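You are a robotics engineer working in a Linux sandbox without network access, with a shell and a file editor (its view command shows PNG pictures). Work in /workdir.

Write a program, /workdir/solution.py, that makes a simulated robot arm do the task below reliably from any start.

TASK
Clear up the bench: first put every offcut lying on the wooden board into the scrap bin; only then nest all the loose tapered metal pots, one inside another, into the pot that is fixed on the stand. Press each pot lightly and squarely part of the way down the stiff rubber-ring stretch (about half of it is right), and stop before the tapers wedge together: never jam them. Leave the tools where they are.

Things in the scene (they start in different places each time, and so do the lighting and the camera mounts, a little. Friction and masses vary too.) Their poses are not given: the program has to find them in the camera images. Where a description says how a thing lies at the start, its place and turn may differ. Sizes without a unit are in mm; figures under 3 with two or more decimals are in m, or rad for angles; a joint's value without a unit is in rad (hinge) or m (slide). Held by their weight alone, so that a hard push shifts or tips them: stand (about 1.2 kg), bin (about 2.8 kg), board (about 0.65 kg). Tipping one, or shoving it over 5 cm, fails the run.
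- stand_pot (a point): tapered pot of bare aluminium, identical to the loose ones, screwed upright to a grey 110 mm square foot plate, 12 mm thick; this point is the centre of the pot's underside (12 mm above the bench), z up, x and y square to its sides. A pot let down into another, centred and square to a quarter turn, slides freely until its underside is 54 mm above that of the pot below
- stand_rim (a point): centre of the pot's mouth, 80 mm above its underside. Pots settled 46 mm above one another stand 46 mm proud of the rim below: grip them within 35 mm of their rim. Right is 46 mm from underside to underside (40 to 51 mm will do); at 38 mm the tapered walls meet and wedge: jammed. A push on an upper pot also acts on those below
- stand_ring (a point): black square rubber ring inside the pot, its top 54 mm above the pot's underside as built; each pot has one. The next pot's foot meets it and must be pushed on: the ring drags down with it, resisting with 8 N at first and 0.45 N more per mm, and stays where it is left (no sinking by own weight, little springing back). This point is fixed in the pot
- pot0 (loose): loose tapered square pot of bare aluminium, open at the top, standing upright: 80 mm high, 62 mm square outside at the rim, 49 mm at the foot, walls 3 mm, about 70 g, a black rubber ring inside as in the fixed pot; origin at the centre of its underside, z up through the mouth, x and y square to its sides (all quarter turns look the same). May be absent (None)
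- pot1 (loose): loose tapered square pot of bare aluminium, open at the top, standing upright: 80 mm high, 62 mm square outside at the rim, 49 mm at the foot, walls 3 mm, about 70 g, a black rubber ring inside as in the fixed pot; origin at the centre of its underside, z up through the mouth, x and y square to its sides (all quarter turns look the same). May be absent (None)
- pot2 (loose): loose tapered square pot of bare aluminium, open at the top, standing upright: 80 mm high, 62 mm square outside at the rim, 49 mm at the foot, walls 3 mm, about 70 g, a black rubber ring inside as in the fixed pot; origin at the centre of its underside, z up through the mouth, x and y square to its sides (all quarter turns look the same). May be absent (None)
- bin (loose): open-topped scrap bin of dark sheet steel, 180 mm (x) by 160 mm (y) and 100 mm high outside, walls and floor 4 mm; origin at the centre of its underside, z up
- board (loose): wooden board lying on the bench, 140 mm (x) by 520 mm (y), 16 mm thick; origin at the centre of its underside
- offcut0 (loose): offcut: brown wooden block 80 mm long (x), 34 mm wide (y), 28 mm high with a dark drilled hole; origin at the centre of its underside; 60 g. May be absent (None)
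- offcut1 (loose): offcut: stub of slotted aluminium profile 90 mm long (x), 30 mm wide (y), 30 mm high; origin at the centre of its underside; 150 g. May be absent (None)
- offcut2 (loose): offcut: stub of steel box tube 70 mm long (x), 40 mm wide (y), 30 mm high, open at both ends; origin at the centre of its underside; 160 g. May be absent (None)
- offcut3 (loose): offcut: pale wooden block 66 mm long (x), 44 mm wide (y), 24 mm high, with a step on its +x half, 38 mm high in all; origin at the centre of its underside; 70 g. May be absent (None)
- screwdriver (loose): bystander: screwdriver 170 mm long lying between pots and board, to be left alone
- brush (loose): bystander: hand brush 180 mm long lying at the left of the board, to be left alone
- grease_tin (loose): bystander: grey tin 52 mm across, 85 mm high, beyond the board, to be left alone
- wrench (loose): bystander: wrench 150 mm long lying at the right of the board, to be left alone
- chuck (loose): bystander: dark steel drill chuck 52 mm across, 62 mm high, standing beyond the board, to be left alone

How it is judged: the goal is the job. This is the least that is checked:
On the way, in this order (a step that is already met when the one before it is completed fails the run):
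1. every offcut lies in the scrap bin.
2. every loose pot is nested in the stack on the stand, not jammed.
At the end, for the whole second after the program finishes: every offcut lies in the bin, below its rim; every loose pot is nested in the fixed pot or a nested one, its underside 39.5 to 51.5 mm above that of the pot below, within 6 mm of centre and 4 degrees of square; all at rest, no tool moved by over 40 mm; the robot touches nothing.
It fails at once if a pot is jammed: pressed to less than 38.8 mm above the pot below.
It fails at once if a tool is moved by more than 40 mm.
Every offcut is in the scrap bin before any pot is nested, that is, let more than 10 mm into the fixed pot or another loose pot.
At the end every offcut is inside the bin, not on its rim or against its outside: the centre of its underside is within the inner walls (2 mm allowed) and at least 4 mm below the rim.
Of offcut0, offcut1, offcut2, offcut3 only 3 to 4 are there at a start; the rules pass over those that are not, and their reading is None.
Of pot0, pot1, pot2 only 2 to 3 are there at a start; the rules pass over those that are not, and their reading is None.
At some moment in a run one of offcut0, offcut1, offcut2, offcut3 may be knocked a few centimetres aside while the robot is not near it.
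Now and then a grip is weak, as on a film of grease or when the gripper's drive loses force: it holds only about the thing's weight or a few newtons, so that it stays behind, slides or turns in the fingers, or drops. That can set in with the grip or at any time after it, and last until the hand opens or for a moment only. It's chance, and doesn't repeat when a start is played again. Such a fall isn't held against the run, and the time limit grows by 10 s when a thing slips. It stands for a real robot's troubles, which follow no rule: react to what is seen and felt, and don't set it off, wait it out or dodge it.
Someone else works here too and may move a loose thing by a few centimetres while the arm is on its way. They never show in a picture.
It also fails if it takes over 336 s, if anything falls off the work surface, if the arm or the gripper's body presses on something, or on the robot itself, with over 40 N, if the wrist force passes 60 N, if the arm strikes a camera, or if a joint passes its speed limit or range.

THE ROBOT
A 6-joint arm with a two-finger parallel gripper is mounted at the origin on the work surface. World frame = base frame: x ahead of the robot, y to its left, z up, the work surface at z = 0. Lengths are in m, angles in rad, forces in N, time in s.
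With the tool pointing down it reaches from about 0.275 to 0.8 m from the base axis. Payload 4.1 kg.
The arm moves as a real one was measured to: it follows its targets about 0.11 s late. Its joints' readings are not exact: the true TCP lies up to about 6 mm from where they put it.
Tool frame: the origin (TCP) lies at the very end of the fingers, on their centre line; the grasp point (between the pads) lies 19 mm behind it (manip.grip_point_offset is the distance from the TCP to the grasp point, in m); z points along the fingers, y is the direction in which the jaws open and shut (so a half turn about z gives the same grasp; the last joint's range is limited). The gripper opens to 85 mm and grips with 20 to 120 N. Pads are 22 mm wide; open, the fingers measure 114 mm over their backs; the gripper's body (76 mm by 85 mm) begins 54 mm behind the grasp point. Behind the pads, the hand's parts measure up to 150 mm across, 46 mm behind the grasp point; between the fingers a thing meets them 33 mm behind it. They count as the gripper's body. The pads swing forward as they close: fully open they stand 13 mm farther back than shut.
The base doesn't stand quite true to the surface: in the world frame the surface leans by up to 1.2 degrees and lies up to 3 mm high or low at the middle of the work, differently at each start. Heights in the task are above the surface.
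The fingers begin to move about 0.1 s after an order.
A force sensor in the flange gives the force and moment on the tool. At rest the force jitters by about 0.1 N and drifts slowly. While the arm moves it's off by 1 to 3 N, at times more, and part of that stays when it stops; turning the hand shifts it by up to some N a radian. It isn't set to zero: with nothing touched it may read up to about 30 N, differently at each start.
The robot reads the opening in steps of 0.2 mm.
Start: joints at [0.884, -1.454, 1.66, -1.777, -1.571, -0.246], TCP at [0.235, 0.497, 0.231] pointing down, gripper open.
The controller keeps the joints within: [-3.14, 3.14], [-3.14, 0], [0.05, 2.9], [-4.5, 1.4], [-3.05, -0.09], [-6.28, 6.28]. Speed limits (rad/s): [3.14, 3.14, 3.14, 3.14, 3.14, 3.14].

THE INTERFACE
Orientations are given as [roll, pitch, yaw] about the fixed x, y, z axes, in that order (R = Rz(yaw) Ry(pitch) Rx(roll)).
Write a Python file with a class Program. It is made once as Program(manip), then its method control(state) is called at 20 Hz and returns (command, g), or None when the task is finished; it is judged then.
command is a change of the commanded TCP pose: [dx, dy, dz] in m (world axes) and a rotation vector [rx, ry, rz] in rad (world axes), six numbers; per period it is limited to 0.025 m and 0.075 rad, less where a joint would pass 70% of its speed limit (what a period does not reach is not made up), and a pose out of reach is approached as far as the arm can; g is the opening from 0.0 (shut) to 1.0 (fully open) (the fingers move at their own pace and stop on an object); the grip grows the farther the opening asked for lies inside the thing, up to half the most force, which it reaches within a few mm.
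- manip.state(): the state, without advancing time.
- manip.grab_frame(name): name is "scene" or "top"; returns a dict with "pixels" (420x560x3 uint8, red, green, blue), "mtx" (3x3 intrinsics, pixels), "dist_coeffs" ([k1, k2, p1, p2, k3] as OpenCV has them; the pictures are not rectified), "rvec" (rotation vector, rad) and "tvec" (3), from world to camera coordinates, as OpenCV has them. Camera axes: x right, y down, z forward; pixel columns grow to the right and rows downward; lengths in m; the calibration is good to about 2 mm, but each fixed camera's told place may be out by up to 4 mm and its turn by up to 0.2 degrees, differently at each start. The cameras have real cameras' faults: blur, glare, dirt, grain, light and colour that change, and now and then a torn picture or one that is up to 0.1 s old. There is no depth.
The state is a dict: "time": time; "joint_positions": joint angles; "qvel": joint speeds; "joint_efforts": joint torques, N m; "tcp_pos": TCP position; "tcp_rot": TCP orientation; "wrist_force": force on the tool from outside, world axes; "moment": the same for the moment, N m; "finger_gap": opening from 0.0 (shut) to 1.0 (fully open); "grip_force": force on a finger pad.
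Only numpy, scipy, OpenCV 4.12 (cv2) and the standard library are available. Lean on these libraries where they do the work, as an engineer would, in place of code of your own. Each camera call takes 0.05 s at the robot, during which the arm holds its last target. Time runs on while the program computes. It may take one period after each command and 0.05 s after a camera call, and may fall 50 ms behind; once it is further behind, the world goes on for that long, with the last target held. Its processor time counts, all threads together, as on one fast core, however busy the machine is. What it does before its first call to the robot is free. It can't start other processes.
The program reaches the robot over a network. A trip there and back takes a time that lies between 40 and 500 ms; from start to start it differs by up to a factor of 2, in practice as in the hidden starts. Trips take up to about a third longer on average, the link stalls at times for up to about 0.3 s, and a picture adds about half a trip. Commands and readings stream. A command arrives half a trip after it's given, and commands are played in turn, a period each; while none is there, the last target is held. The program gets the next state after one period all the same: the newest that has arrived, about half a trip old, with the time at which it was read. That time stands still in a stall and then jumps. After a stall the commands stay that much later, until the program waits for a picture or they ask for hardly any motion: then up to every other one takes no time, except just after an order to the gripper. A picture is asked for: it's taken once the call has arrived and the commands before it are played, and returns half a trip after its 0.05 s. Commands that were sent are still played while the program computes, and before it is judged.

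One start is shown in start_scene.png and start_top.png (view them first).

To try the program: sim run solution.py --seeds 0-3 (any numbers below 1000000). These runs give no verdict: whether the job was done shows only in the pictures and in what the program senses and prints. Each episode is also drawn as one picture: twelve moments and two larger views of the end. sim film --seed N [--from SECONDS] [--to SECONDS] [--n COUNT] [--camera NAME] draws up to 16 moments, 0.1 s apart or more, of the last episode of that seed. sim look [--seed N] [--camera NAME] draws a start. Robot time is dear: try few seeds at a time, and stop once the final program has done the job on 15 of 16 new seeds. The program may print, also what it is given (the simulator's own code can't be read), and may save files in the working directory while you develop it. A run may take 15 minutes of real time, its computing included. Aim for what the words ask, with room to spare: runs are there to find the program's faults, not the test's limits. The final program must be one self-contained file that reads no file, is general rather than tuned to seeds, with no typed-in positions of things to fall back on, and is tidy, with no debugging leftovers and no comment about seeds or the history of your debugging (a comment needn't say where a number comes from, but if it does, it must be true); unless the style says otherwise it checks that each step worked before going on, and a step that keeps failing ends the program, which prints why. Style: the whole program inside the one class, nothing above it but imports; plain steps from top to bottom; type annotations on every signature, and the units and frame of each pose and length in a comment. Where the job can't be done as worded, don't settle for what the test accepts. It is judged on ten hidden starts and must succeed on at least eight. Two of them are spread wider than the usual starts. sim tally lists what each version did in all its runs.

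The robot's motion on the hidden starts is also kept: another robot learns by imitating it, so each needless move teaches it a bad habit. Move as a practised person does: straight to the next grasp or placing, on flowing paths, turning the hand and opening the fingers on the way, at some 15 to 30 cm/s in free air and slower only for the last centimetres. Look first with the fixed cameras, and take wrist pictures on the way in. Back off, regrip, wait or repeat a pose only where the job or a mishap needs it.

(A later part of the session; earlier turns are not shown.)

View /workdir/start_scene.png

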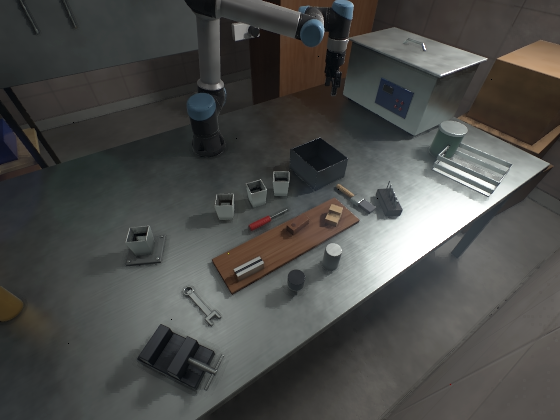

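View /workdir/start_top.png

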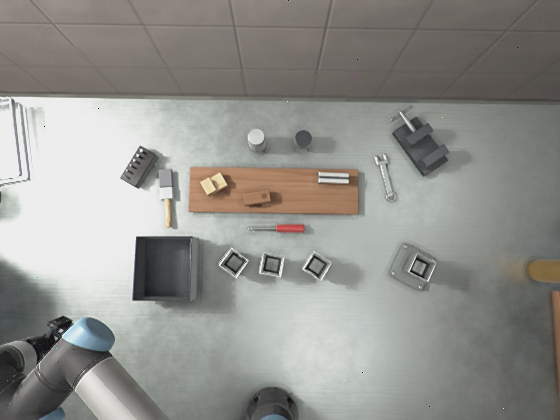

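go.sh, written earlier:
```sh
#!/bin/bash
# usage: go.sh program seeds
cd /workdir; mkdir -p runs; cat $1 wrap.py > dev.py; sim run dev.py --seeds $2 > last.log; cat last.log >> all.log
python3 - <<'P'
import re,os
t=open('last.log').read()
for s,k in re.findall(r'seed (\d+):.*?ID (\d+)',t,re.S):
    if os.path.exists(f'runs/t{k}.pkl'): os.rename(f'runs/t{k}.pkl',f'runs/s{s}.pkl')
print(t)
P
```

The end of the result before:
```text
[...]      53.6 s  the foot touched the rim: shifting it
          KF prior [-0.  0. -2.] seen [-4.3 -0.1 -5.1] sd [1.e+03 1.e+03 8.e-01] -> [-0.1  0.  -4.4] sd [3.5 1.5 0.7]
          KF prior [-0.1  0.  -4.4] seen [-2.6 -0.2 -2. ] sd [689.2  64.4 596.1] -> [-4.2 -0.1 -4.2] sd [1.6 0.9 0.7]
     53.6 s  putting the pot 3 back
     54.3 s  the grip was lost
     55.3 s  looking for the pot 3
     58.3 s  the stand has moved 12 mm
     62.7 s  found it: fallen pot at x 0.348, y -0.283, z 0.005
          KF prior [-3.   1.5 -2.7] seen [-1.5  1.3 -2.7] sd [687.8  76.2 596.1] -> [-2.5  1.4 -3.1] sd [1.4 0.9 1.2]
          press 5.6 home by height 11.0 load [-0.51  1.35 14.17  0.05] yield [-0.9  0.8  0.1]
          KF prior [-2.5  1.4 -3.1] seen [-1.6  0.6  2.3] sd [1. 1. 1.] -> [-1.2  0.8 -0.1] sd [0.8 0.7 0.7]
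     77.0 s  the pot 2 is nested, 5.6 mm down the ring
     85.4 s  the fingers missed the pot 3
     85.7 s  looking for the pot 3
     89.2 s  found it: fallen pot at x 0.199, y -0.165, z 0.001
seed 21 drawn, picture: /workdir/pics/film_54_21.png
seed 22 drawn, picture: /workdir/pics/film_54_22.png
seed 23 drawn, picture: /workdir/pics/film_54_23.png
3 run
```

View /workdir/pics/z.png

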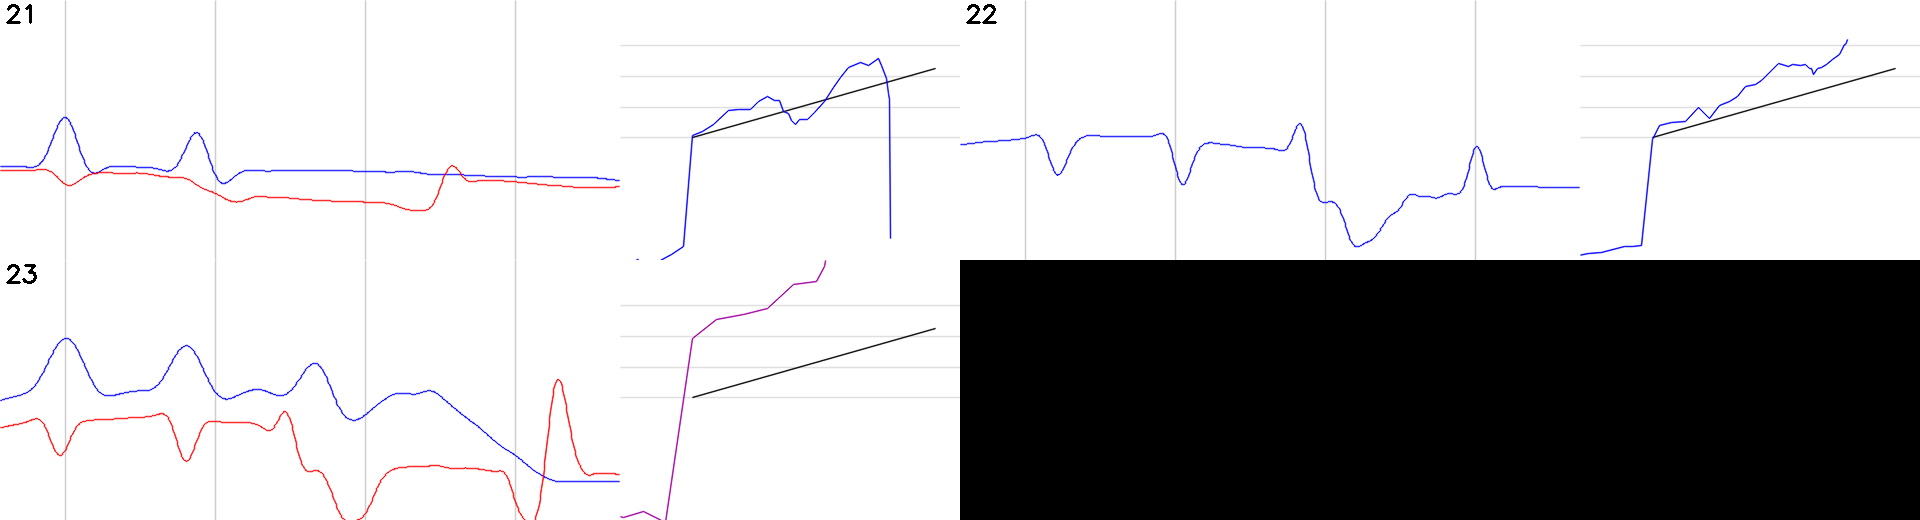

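```bash
cd /workdir && cat -n solution.py | sed -n 1,420p
```

```bash
cd /workdir && cat -n solution.py | sed -n 420,760p
```

```bash
cd /workdir && cat -n solution.py | sed -n 760,1100p; cat wrap0.py inj.py go.sh; sim tally | tail -40
```

```text
     1	from typing import Any, Generator, Optional, Sequence
     2	
     3	import cv2
     4	import numpy as np
     5	from scipy.optimize import least_squares
     6	from scipy.spatial.transform import Rotation
     7	
     8	
     9	class Program:
    10	    """Puts the offcuts into the scrap bin, then nests the loose pots in the pot on the stand.
    11	
    12	    Lengths are in m, angles in rad, forces in N and times in s. Unless a comment says otherwise,
    13	    places are in the bench frame: the world frame, leaned and lifted so that the work surface is z = 0.
    14	    A thing's pose is [x, y, z, yaw] of the centre of its underside.
    15	    A hand pose is [x, y, z, yaw, pitch] of the TCP; at pitch 0 the fingers point straight down, and the
    16	    jaws shut across the yaw direction.
    17	    Steps are generators: each yields one (command, opening) a period and returns whether it worked.
    18	    """
    19	
    20	    Array = np.ndarray
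    21	    Steps = Generator[tuple, None, Any]
    22	    Thing = tuple[str, np.ndarray]  # name of a model, pose
    23	
    24	    PERIOD = 0.05  # s
    25	    STROKE = 0.085  # m between the open pads
    26	    SPEED = 0.28  # m/s in free air
    27	    ACCELERATION = 0.8  # m/s^2
    28	    TRIES = 6  # at any one thing
    29	
    30	    # Sizes in m: length, width, height.
    31	    OFFCUTS = {"profile": (0.090, 0.030, 0.030), "tube": (0.070, 0.040, 0.030),
    32	               "stepped block": (0.066, 0.044, 0.038), "drilled block": (0.080, 0.034, 0.028)}
    33	    BOARD_TOP = 0.016  # m above the bench
    34	    PLATE_TOP = 0.012  # m above the bench
    35	    POT_HEIGHT = 0.080  # m
    36	    POT_GRIP = 0.047  # m from a pot's underside up to the TCP that holds it
    37	    RING_TOP = 0.054  # m above a pot's underside
    38	    PRESS = 0.008  # m down the ring's 16 mm stretch
    39	    LEVER = 0.25  # m from the force sensor's origin down to a held pot's foot
    40	    CLEAR = 0.155  # m, TCP height at which a held thing passes over everything but the stack
    41	
    42	    def __init__(self, manip: Any) -> None:
    43	        cv2.setNumThreads(1)
    44	        self.manip = manip
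    45	        self.state: dict = {}
    46	        self.models = self.build_models()
    47	        self.bench = np.eye(4)  # bench frame in the world frame
    48	        self.camera_fix = {"top": np.zeros(6), "scene": np.zeros(6)}  # shift (m) and turn (rad), world axes
    49	        self.first_views: list = []
    50	        self.things: dict = {}  # all that stands on the bench, by name
    51	        self.binned: list = []  # names of the offcuts in the bin
    52	        self.levels = [0.0]  # m, underside of each stacked pot above that of the fixed one
    53	        self.tries: dict = {}
    54	        self.refound: set = set()  # names of things found again after a mishap
    55	        self.blocked: list = []  # [x, y, opening] in m of grasps at which a finger landed on something
    56	        self.goal = np.zeros(5)  # hand pose last commanded
    57	        self.sent = (np.zeros(3), Rotation.identity())  # the same in the world frame
    58	        self.lean = np.zeros(3)  # rad, world axes: the part of the bench's lean the hand has taken on
    59	        self.opening = self.STROKE  # m asked of the fingers
    60	        self.picked_at = np.zeros(5)  # hand pose of the last pick
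    61	        self.tare = np.zeros(6)  # the sensor's reading just before the last grip
    62	        self.held = 0.0  # m between the pads on the thing held, 0 with an empty hand
    63	        # Belief about a held pot's offset from its nominal place under the TCP, in m: the arm's error
    64	        # against the cameras (x, y), its change at the stand (x, y, z) and this grip's own part (x, y, z).
    65	        self.error = np.array([0, 0, 0, 0, -0.002, 0, 0, 0])
    66	        self.error_spread = np.diag(np.array([3, 3, 1.5, 1.5, 1.0, 0, 0, 0]) * 1e-3) ** 2
    67	        self.error_to_offset = np.zeros((3, 8))
    68	        self.steps = self.job()
    69	
    70	    def control(self, state: dict) -> Optional[tuple]:
    71	        self.state = state
    72	        try:
    73	            return next(self.steps, None)
    74	        except RuntimeError as reason:
    75	            print(f"Stopped: {reason}")
    76	            return None
    77	
    78	    def report(self, text: str) -> None:
    79	        print(f"{self.state['time']:5.1f} s  {text}")
    80	
    81	    # ---------------------------------------------------------------------------------- the job
    82	
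    83	    def job(self) -> Steps:
    84	        self.sent = (np.array(self.state["tcp_pos"]), Rotation.from_euler("xyz", self.state["tcp_rot"]))
    85	        self.survey()
    86	        self.goal = np.r_[self.tcp(), self.state["tcp_rot"][2], 0]
    87	
    88	        while names := [name for name in self.OFFCUTS if name in self.things]:
    89	            name = self.choose(names, self.goal)
    90	            if not ((yield from self.pick(name)) and (yield from self.put_in_bin(name))):
    91	                yield from self.recover(name)
    92	
    93	        while names := [name for name in self.things if name.startswith("pot")]:
    94	            name = self.choose(names, self.things["stand"][1])
    95	            if self.things[name][0] == "fallen pot":
    96	                worked = (yield from self.pick(name)) and (yield from self.stand_up(name))
    97	            else:
    98	                worked = (yield from self.pick(name)) and (yield from self.nest(name))
    99	            if not worked:
   100	                yield from self.recover(name)
   101	
   102	        yield from self.move([self.goal[:3] + [0, 0, 0.07]])
   103	        self.report(f"done: {len(self.binned)} offcuts in the bin, {len(self.levels) - 1} pots nested")
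   104	
   105	    def pick(self, name: str) -> Steps:
   106	        """Go to a thing, make sure from just above that it is still there, and grip it."""
   107	        self.tries[name] = self.tries.get(name, 0) + 1
   108	        if self.tries[name] > self.TRIES:
   109	            raise RuntimeError(f"{self.TRIES} tries at the {name} have failed")
   110	        grasp, gap, _ = self.grasp_for(name)
   111	        if not (yield from self.travel(self.before(grasp), opening=gap)):
   112	            return False
   113	        if name in self.refound:
   114	            self.refound.remove(name)
   115	            arrived = yield from self.feel_for(name, grasp)
   116	        else:
   117	            score, shift = self.track(self.look(["scene"]), name)
   118	            if score < (0.3 if self.tries[name] == 1 else 0.45):
   119	                self.report(f"the {name} is not where it was")
   120	                return False
   121	            if shift > 0:
   122	                grasp, self.opening, _ = self.grasp_for(name)
   123	            if shift > 0.006:
   124	                yield from self.move([self.before(grasp)[:3]], grasp[3:])
   125	            arrived = yield from self.move([self.before(grasp, 0.05)[:3], grasp[:3]], grasp[3:], slow=(0.03, 0.06), limit=9)
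   126	        self.picked_at = self.goal.copy()
   127	        return arrived and (yield from self.grip(name, self.models[self.things[name][0]]["face"][1]))
   128	
   129	    def put_in_bin(self, name: str) -> Steps:
   130	        """Carry the held offcut over the bin, see where the bin now stands, lower it in and let go."""
   131	        place = self.bin_place()
   132	        if not (yield from self.travel(np.r_[place[:2], 0.135, place[3:]])):
   133	            return False
   134	        last = sum(other in self.things for other in self.OFFCUTS) == 1
   135	        views = self.look(["top", "scene"] if last else ["scene"])
   136	        if self.track(views, "bin")[1] > 0.006:
   137	            place = self.bin_place()
   138	            yield from self.move([np.r_[place[:2], self.goal[2]]], place[3:])
   139	        if last:
   140	            self.check_nothing_missed(views)
   141	        yield from self.move([place[:3]], slow=(0.02, 0.08), limit=8)
   142	        if self.dropped():
   143	            return False
   144	        yield from self.release(self.held + 0.014)
   145	        del self.things[name]
   146	        self.binned.append(name)
   147	        self.report(f"the {name} is in the bin")
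   148	        return True
   149	
   150	    def bin_place(self) -> Array:
   151	        """Hand pose for letting go in the bin: two rows side by side, the second layer a little higher."""
   152	        pose = self.things["bin"][1]
   153	        count = len(self.binned)
   154	        along, across = (0.014, -0.014, -0.014, 0.014)[count % 4], (0.023, -0.023)[count % 2]
   155	        spot = self.place(np.array([across, along, 0.065 if count < 2 else 0.092]), pose)
   156	        return np.r_[spot, self.nearest_yaw(pose[3] + np.pi / 2, np.pi), 0]
   157	
   158	    def nest(self, name: str) -> Steps:
   159	        """Let the held pot into the stack, unless it has dropped in already, and press it home."""
   160	        seat = self.PLATE_TOP + self.levels[-1] + self.RING_TOP + self.POT_GRIP  # m, TCP height for gripping a pot on the ring
   161	        dropped_in = np.linalg.norm(self.goal[:2] - self.things["stand"][1][:2]) < 0.02
   162	        pressed = 0.002 if dropped_in else 0.0  # m; a fall drives the ring down a little
   163	        if dropped_in:
   164	            ring, tare = seat + pressed, self.tare
   165	        else:
   166	            sighting = yield from self.line_up()
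   167	            tare = None if sighting is None else (yield from self.enter_mouth(sighting))
   168	            if tare is None:
   169	                return False
   170	            ring = self.over_stack(self.RING_TOP)[2]  # m, TCP height at which the foot meets the ring
   171	
   172	        yaw = self.goal[3]
   173	        for attempt in range(self.TRIES):
   174	            pressed, outcome = yield from self.press(ring, pressed, tare)
   175	            if outcome == "caught":
   176	                self.report(f"the {name} caught above the ring")
   177	                return False
   178	            if outcome == "home" and attempt == 0 and not dropped_in:  # where the pot sits now tells the arm's error
   179	                underside = self.things["stand"][1][:3] + [0, 0, self.levels[-1] + self.RING_TOP - pressed]
   180	                self.learn_offset(underside - np.r_[self.goal[:2], self.tcp()[2]], np.eye(3) * 0.001 ** 2)
   181	            yield from self.release(self.STROKE)
   182	            if outcome == "home":
   183	                break
   184	            self.report(f"the {name} went only {pressed * 1e3:.1f} mm down the ring: gripping it anew")
   185	            yield from self.move([np.r_[self.goal[:2], seat - pressed]])
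   186	            yield from self.wait(0.3)
   187	            if not (yield from self.grip(name, 0.062)):
   188	                return False
   189	            ring, tare = seat, self.tare
   190	        else:
   191	            raise RuntimeError(f"the {name} cannot be pressed home")
   192	
   193	        del self.things[name]
   194	        self.things["stand"][1][3] += self.goal[3] - yaw  # the next pot must be square to this one
   195	        self.levels.append(self.levels[-1] + self.RING_TOP - pressed)
   196	        self.models["stand"] = self.stack_model(self.levels)
   197	        self.report(f"the {name} is nested, {pressed * 1e3:.1f} mm down the ring")
   198	        return True
   199	
   200	    def line_up(self) -> Steps:
   201	        """Carry the held pot to just above the stack and look at the two together.
   202	
   203	        Returns the sighting of the pot, or None if it is lost on the way.
   204	        """
   205	        for _ in range(3):
   206	            yaw = self.nearest_yaw(self.things["stand"][1][3], np.pi / 2)
   207	            self.expect_offset(self.picked_at[3], yaw)
   208	            if not (yield from self.travel(np.r_[self.over_stack(self.POT_HEIGHT + 0.020), yaw, 0])):
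   209	                return None
   210	            yield from self.wait(0.2)
   211	            views = self.look(["scene"])  # the arm hides the pot from the top camera
   212	            if self.dropped():
   213	                return None
   214	            held_pot = self.place(self.models["pot"]["solids"], np.r_[self.goal[:3] + self.offset(), yaw])
   215	            if self.track(views, "stand", held_pot)[1] == 0:
   216	                return self.sight_held_pot(views[0])
   217	        return None
   218	
   219	    def over_stack(self, height: float) -> Array:
   220	        """TCP place that centres the held pot on the stack, `height` (m) above the top pot's underside."""
   221	        return self.things["stand"][1][:3] + [0, 0, self.levels[-1] + height] - self.offset()
   222	
   223	    def enter_mouth(self, sighting: tuple) -> Steps:
   224	        """Lower the pot's foot gently through the stack's mouth; if it lands on the rim, lift and shift it.
   225	
   226	        One camera cannot tell a pot that hangs lower from one that is nearer. A touch on the rim gives the height,
   227	        and with it the `sighting` gives the place.
   228	        Returns the sensor's reading with nothing touched, or None if the foot does not go in.
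   229	        """
   230	        belief = (self.error.copy(), self.error_spread.copy())
   231	        self.learn_offset(*sighting)
   232	        nudge = np.zeros(3)  # m, shifts away from where the foot has touched
   233	        for _ in range(4):
   234	            doubt = 0.002 + 1.5 * np.sqrt(self.offset_spread()[2, 2])  # m, on the rim's height
   235	            rim = self.over_stack(self.POT_HEIGHT) + nudge
   236	            yield from self.move([rim + [0, 0, doubt + 0.002]], limit=8)
   237	            load, tare = yield from self.feel_down(rim[2] - doubt)
   238	            if self.dropped():
   239	                return None
   240	            if load is None:
   241	                return tare
   242	            touched = self.tcp()[2] + load[2] / 8000  # m, TCP height before the arm and the grip gave, at 8 N/mm
   243	            yield from self.back_off(0.003)
   244	            self.report("the foot touched the rim: shifting it")
   245	            felt = self.offset() + [0, 0, rim[2] - touched]
   246	            self.error, self.error_spread = belief[0].copy(), belief[1].copy()
   247	            self.learn_offset(felt, np.diag([1.0, 1.0, 0.0008 ** 2]))
   248	            self.learn_offset(*sighting)
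   249	            side = np.array([-load[4] - self.LEVER * load[0], load[3] - self.LEVER * load[1], 0])  # of the foot, that touched
   250	            nudge -= 0.002 * side / (np.linalg.norm(side) + 1e-9)
   251	        return None
   252	
   253	    def press(self, ring: float, pressed: float, tare: Array) -> Steps:
   254	        """Slide the pot down to the ring and push it on, yielding to the walls so that it centres.
   255	
   256	        `ring` is the TCP height (m) at which the foot should meet the ring as built, `pressed` how far (m)
   257	        the ring has been pushed so far. Only travel made against the ring's force counts, so a pot that
   258	        slides in the fingers adds nothing. Returns the new `pressed` and the outcome: "home", "short",
   259	        or "caught" if the pot met something well above the ring.
   260	        """
   261	        give = 0.0011  # m the arm yields under the ring's force
   262	        floor = ring - self.PRESS - 0.003  # m, lowest TCP height: 5 mm short of wedging
   263	        last_z, pushing, idle = self.tcp()[2], False, 0
   264	        while True:
   265	            load, z = self.wrench() - tare, self.tcp()[2]
   266	            push = load[2] - 0.3 * np.hypot(load[0], load[1])  # N, less the walls' friction
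   267	            if push > 5.5 and z > ring + 0.007:
   268	                yield from self.back_off(0.003)
   269	                return pressed, "caught"
   270	            if pushing and push > 5.5:
   271	                pressed += last_z - z
   272	            last_z, pushing = z, push > 5.5
   273	            if pressed > self.PRESS - 0.0004 or z < floor or load[2] > 15.5 or idle > 15 or self.dropped():
   274	                break
   275	            if pushing:  # force beyond the ring's own is rubbing, which would sink the pots below: let it ease first
   276	                rubbing = load[2] - (8 + 450 * pressed)
   277	                step, lead = 0.0004 * np.clip((2.5 - rubbing) / 1.5, 0.2, 1), 0.004
   278	            else:
   279	                step, lead = (0.0012, 0.0065) if self.goal[2] > ring + 0.002 else (0.0006, 0.0045)
   280	            goal = self.lowered(step, max(floor - give, z - lead, z - (self.PRESS - pressed) - give))
   281	            idle = idle + 1 if self.goal[2] - goal[2] < 1e-5 else 0
   282	            side = np.array([-load[4] / self.LEVER, load[3] / self.LEVER, load[5]])  # N, N, N m; moments jitter least
   283	            slack = np.array([0.4, 0.4, 0.03]) + np.array([0.06, 0.06, 0.001]) * max(load[2], 0)
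   284	            most = np.array([0.00025, 0.00025, 0.003])  # m, m, rad a period
   285	            goal[[0, 1, 3]] += np.clip((side - np.clip(side, -slack, slack)) * [4e-5, 4e-5, 0.02], -most, most)
   286	            yield self.send(goal)
   287	        if load[2] > 15.5:
   288	            yield from self.back_off(0.0)
   289	        return pressed, "home" if pressed > 0.0055 and push > 8 else "short"
   290	
   291	    def feel_down(self, lowest: float) -> Steps:
   292	        """Sink until something is felt or the TCP passes the height `lowest` (m).
   293	
   294	        Returns the wrench felt, or None, and the sensor's reading with nothing touched.
   295	        """
   296	        readings = [self.wrench()]
   297	        while True:
   298	            tare = np.median(readings[-12:], axis=0)
   299	            readings.append(self.wrench())
   300	            if readings[-1][2] - tare[2] > 3 or len(readings) > 200:
   301	                return readings[-1] - tare, tare
   302	            if self.tcp()[2] < lowest or self.dropped():
   303	                return None, tare
   304	            # The target leads the hand by 2.7 mm at most, which bounds the force of a landing however late it is felt.
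   305	            yield self.send(self.lowered(0.0007, self.tcp()[2] - 0.0027))
   306	
   307	    def lowered(self, step: float, lowest: float) -> Array:
   308	        """The commanded hand pose taken down by `step` (m), but not below the height `lowest` (m)."""
   309	        goal = self.goal.copy()
   310	        goal[2] = min(goal[2], max(goal[2] - step, lowest))
   311	        return goal
   312	
   313	    # ---------------------------------------------------------------------------------- mishaps
   314	
   315	    def recover(self, name: str) -> Steps:
   316	        """After a miss, a bump or a drop: free the hand and find the thing again."""
   317	        had_it, pose = bool(self.held), self.things[name][1]
   318	        if had_it and not self.dropped():
   319	            self.report(f"putting the {name} back")
   320	            yield from self.travel(self.picked_at + [0, 0, 0.028, 0, 0])
   321	            yield from self.feel_down(self.picked_at[2] + 0.002)
   322	            yield from self.back_off(0.0)
   323	        spot = self.tcp()
   324	        yield from self.release(max(self.opening, self.gap() + 0.02))
   325	        if had_it and np.linalg.norm(spot[:2] - pose[:2]) < 0.06:
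   326	            return  # it should be close to where it lay, and the next try looks before it grips
   327	        self.report(f"looking for the {name}")
   328	        stand = self.things["stand"][1]
   329	        if np.linalg.norm(spot[:2] - stand[:2]) < 0.06:  # a pot may now sit on the stack, between the fingers
   330	            yield from self.move([np.r_[self.goal[:2], stand[2] + self.levels[-1] + 2 * self.POT_HEIGHT + 0.03]])
   331	        for side, least in ((1, 0.55), (-1, 0.45)):
   332	            bearing = np.arctan2(spot[1], spot[0])
   333	            bearing = np.clip(bearing + side * (0.9 if bearing < 0.25 else -0.9), -1.3, 1.3)
   334	            yield from self.travel(np.array([0.4 * np.cos(bearing), 0.4 * np.sin(bearing), 0.28, self.goal[3], 0]))
   335	            views = self.look(["top", "scene"], 2)
   336	            for other in ("bin", "stand"):
   337	                self.track(views, other)
   338	            if self.search(views, name, spot, least):
   339	                return
   340	            if name in self.OFFCUTS and self.distance(spot[None] * [1, 1, 0], "bin")[0] < 0.06:
   341	                self.report(f"the {name} fell into the bin")
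   342	                del self.things[name]
   343	                self.binned.append(name)
   344	                return
   345	        raise RuntimeError(f"the {name} cannot be found")
   346	
   347	    def search(self, views: list, name: str, spot: Array, least: float) -> bool:
   348	        """Look around `spot` (m) for a thing that may have fallen onto any side and shows with a score over `least`."""
   349	        old = self.things[name][1]
   350	        found = []
   351	        if name in self.OFFCUTS:
   352	            kinds = [name] + [kind for kind in self.models if kind.startswith(name + " ")]
   353	        else:
   354	            kinds = ["pot", "fallen pot"]
   355	            seat = self.things["stand"][1] + [0, 0, self.levels[-1] + self.RING_TOP, 0]
   356	            found.append((self.fit(views, "pot", seat, [0.002, 0.002, 0.006, 0.04], self.blockers(name))[1], "pot", seat))
   357	        others = [other for other in self.things if other not in (name, "board")]
   358	        for kind in kinds:
   359	            for pose, score in self.find(views, kind, 0.008, spot[:2], (0.2, 0.2), 20, rise=0.007):
   360	                before = self.fit(self.first_views, kind, pose, [0.002, 0.002, 0, 0], rounds=1)[1]
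   361	                new = score - before > 0.2 or np.linalg.norm(pose[:2] - old[:2]) < 0.02
   362	                if new and all(self.distance(pose[None, :3], other)[0] > 0.008 for other in others):
   363	                    found.append((score, kind, pose))
   364	        if not found:
   365	            return False
   366	        score, kind, pose = found[int(np.argmax([entry[0] for entry in found]))]
   367	        if score < least:
   368	            return False
   369	        if pose[2] < self.RING_TOP:
   370	            pose = self.fit(views, kind, pose, [0.003, 0.003, 0.003, 0.04])[0]
   371	            pose[2] = max(pose[2], 0.0)
   372	        self.things[name] = (kind, pose)
   373	        self.refound.add(name)
   374	        self.report(f"found it: {kind} at x {pose[0]:.3f}, y {pose[1]:.3f}, z {pose[2]:.3f}")
   375	        return True
   376	
   377	    def feel_for(self, name: str, grasp: Array) -> Steps:
   378	        """Reach the hand pose `grasp` by feel, since a thing that has fallen may lie against anything."""
   379	        kind, pose = self.things[name]
   380	        _, width, height = self.models[kind]["face"]
   381	        yield from self.move([grasp[:3] + [0, 0, 0.036]], slow=(0.015, 0.04), limit=9)
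   382	        load, _ = yield from self.feel_down(grasp[2] + 0.003)
   383	        if load is not None:
   384	            swing = 0.013 * (self.opening ** 2 - width ** 2) / self.STROKE ** 2  # m the pads come forward as they shut
   385	            yield from self.back_off(swing + 0.001)
   386	            if self.goal[2] > pose[2] + height - 0.006:
   387	                self.report(f"a finger landed beside the {name}")
   388	                self.blocked.append(np.r_[grasp[:2], self.opening])
   389	                return False
   390	        return True
   391	
   392	    def stand_up(self, name: str) -> Steps:
   393	        """Tip the held fallen pot upright, by leaning the hand the other way, and set it down."""
   394	        pose = self.things[name][1]
   395	        pitch = self.goal[4] - np.sign(self.goal[4]) * 1.49
   396	        down = self.before(np.r_[pose[:3] + [0, 0, 0.068], self.goal[3], pitch], -0.014)[:3]
   397	        path = [self.goal[:3] + [0, 0, 0.09], down + [0, 0, 0.06], down + [0, 0, 0.022]]
   398	        if not (yield from self.move(path, [self.goal[3], pitch], straight=(0.04, 0.02))):
   399	            return False
   400	        yield from self.feel_down(down[2] - 0.012)
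   401	        yield from self.back_off(0.0)
   402	        yield from self.release(self.STROKE)
   403	        self.things[name] = ("pot", pose)
   404	        yield from self.move([self.before(self.goal, 0.07)[:3]])
   405	        self.report(f"the {name} stands again")
   406	        return True
   407	
   408	    # ---------------------------------------------------------------------------------- grasps
   409	
   410	    def choose(self, names: list, near: Array) -> str:
   411	        """Of the things with room around them for the hand, the one closest to the pose `near`."""
   412	        costs = [np.linalg.norm(self.things[name][1][:2] - near[:2]) - 40 * min(self.grasp_for(name)[2], 0.008)
   413	                 for name in names]
   414	        return names[int(np.argmin(costs))]
   415	
   416	    def grasp_for(self, name: str) -> tuple[Array, float, float]:
   417	        """The best hand pose for gripping a thing, the opening (m) to come with and the room (m) left."""
   418	        kind, pose = self.things[name]
   419	        _, width, height = self.models[kind]["face"]
   420	        options = []  # place in the thing's frame, turn against it, pitch, opening, cost
```

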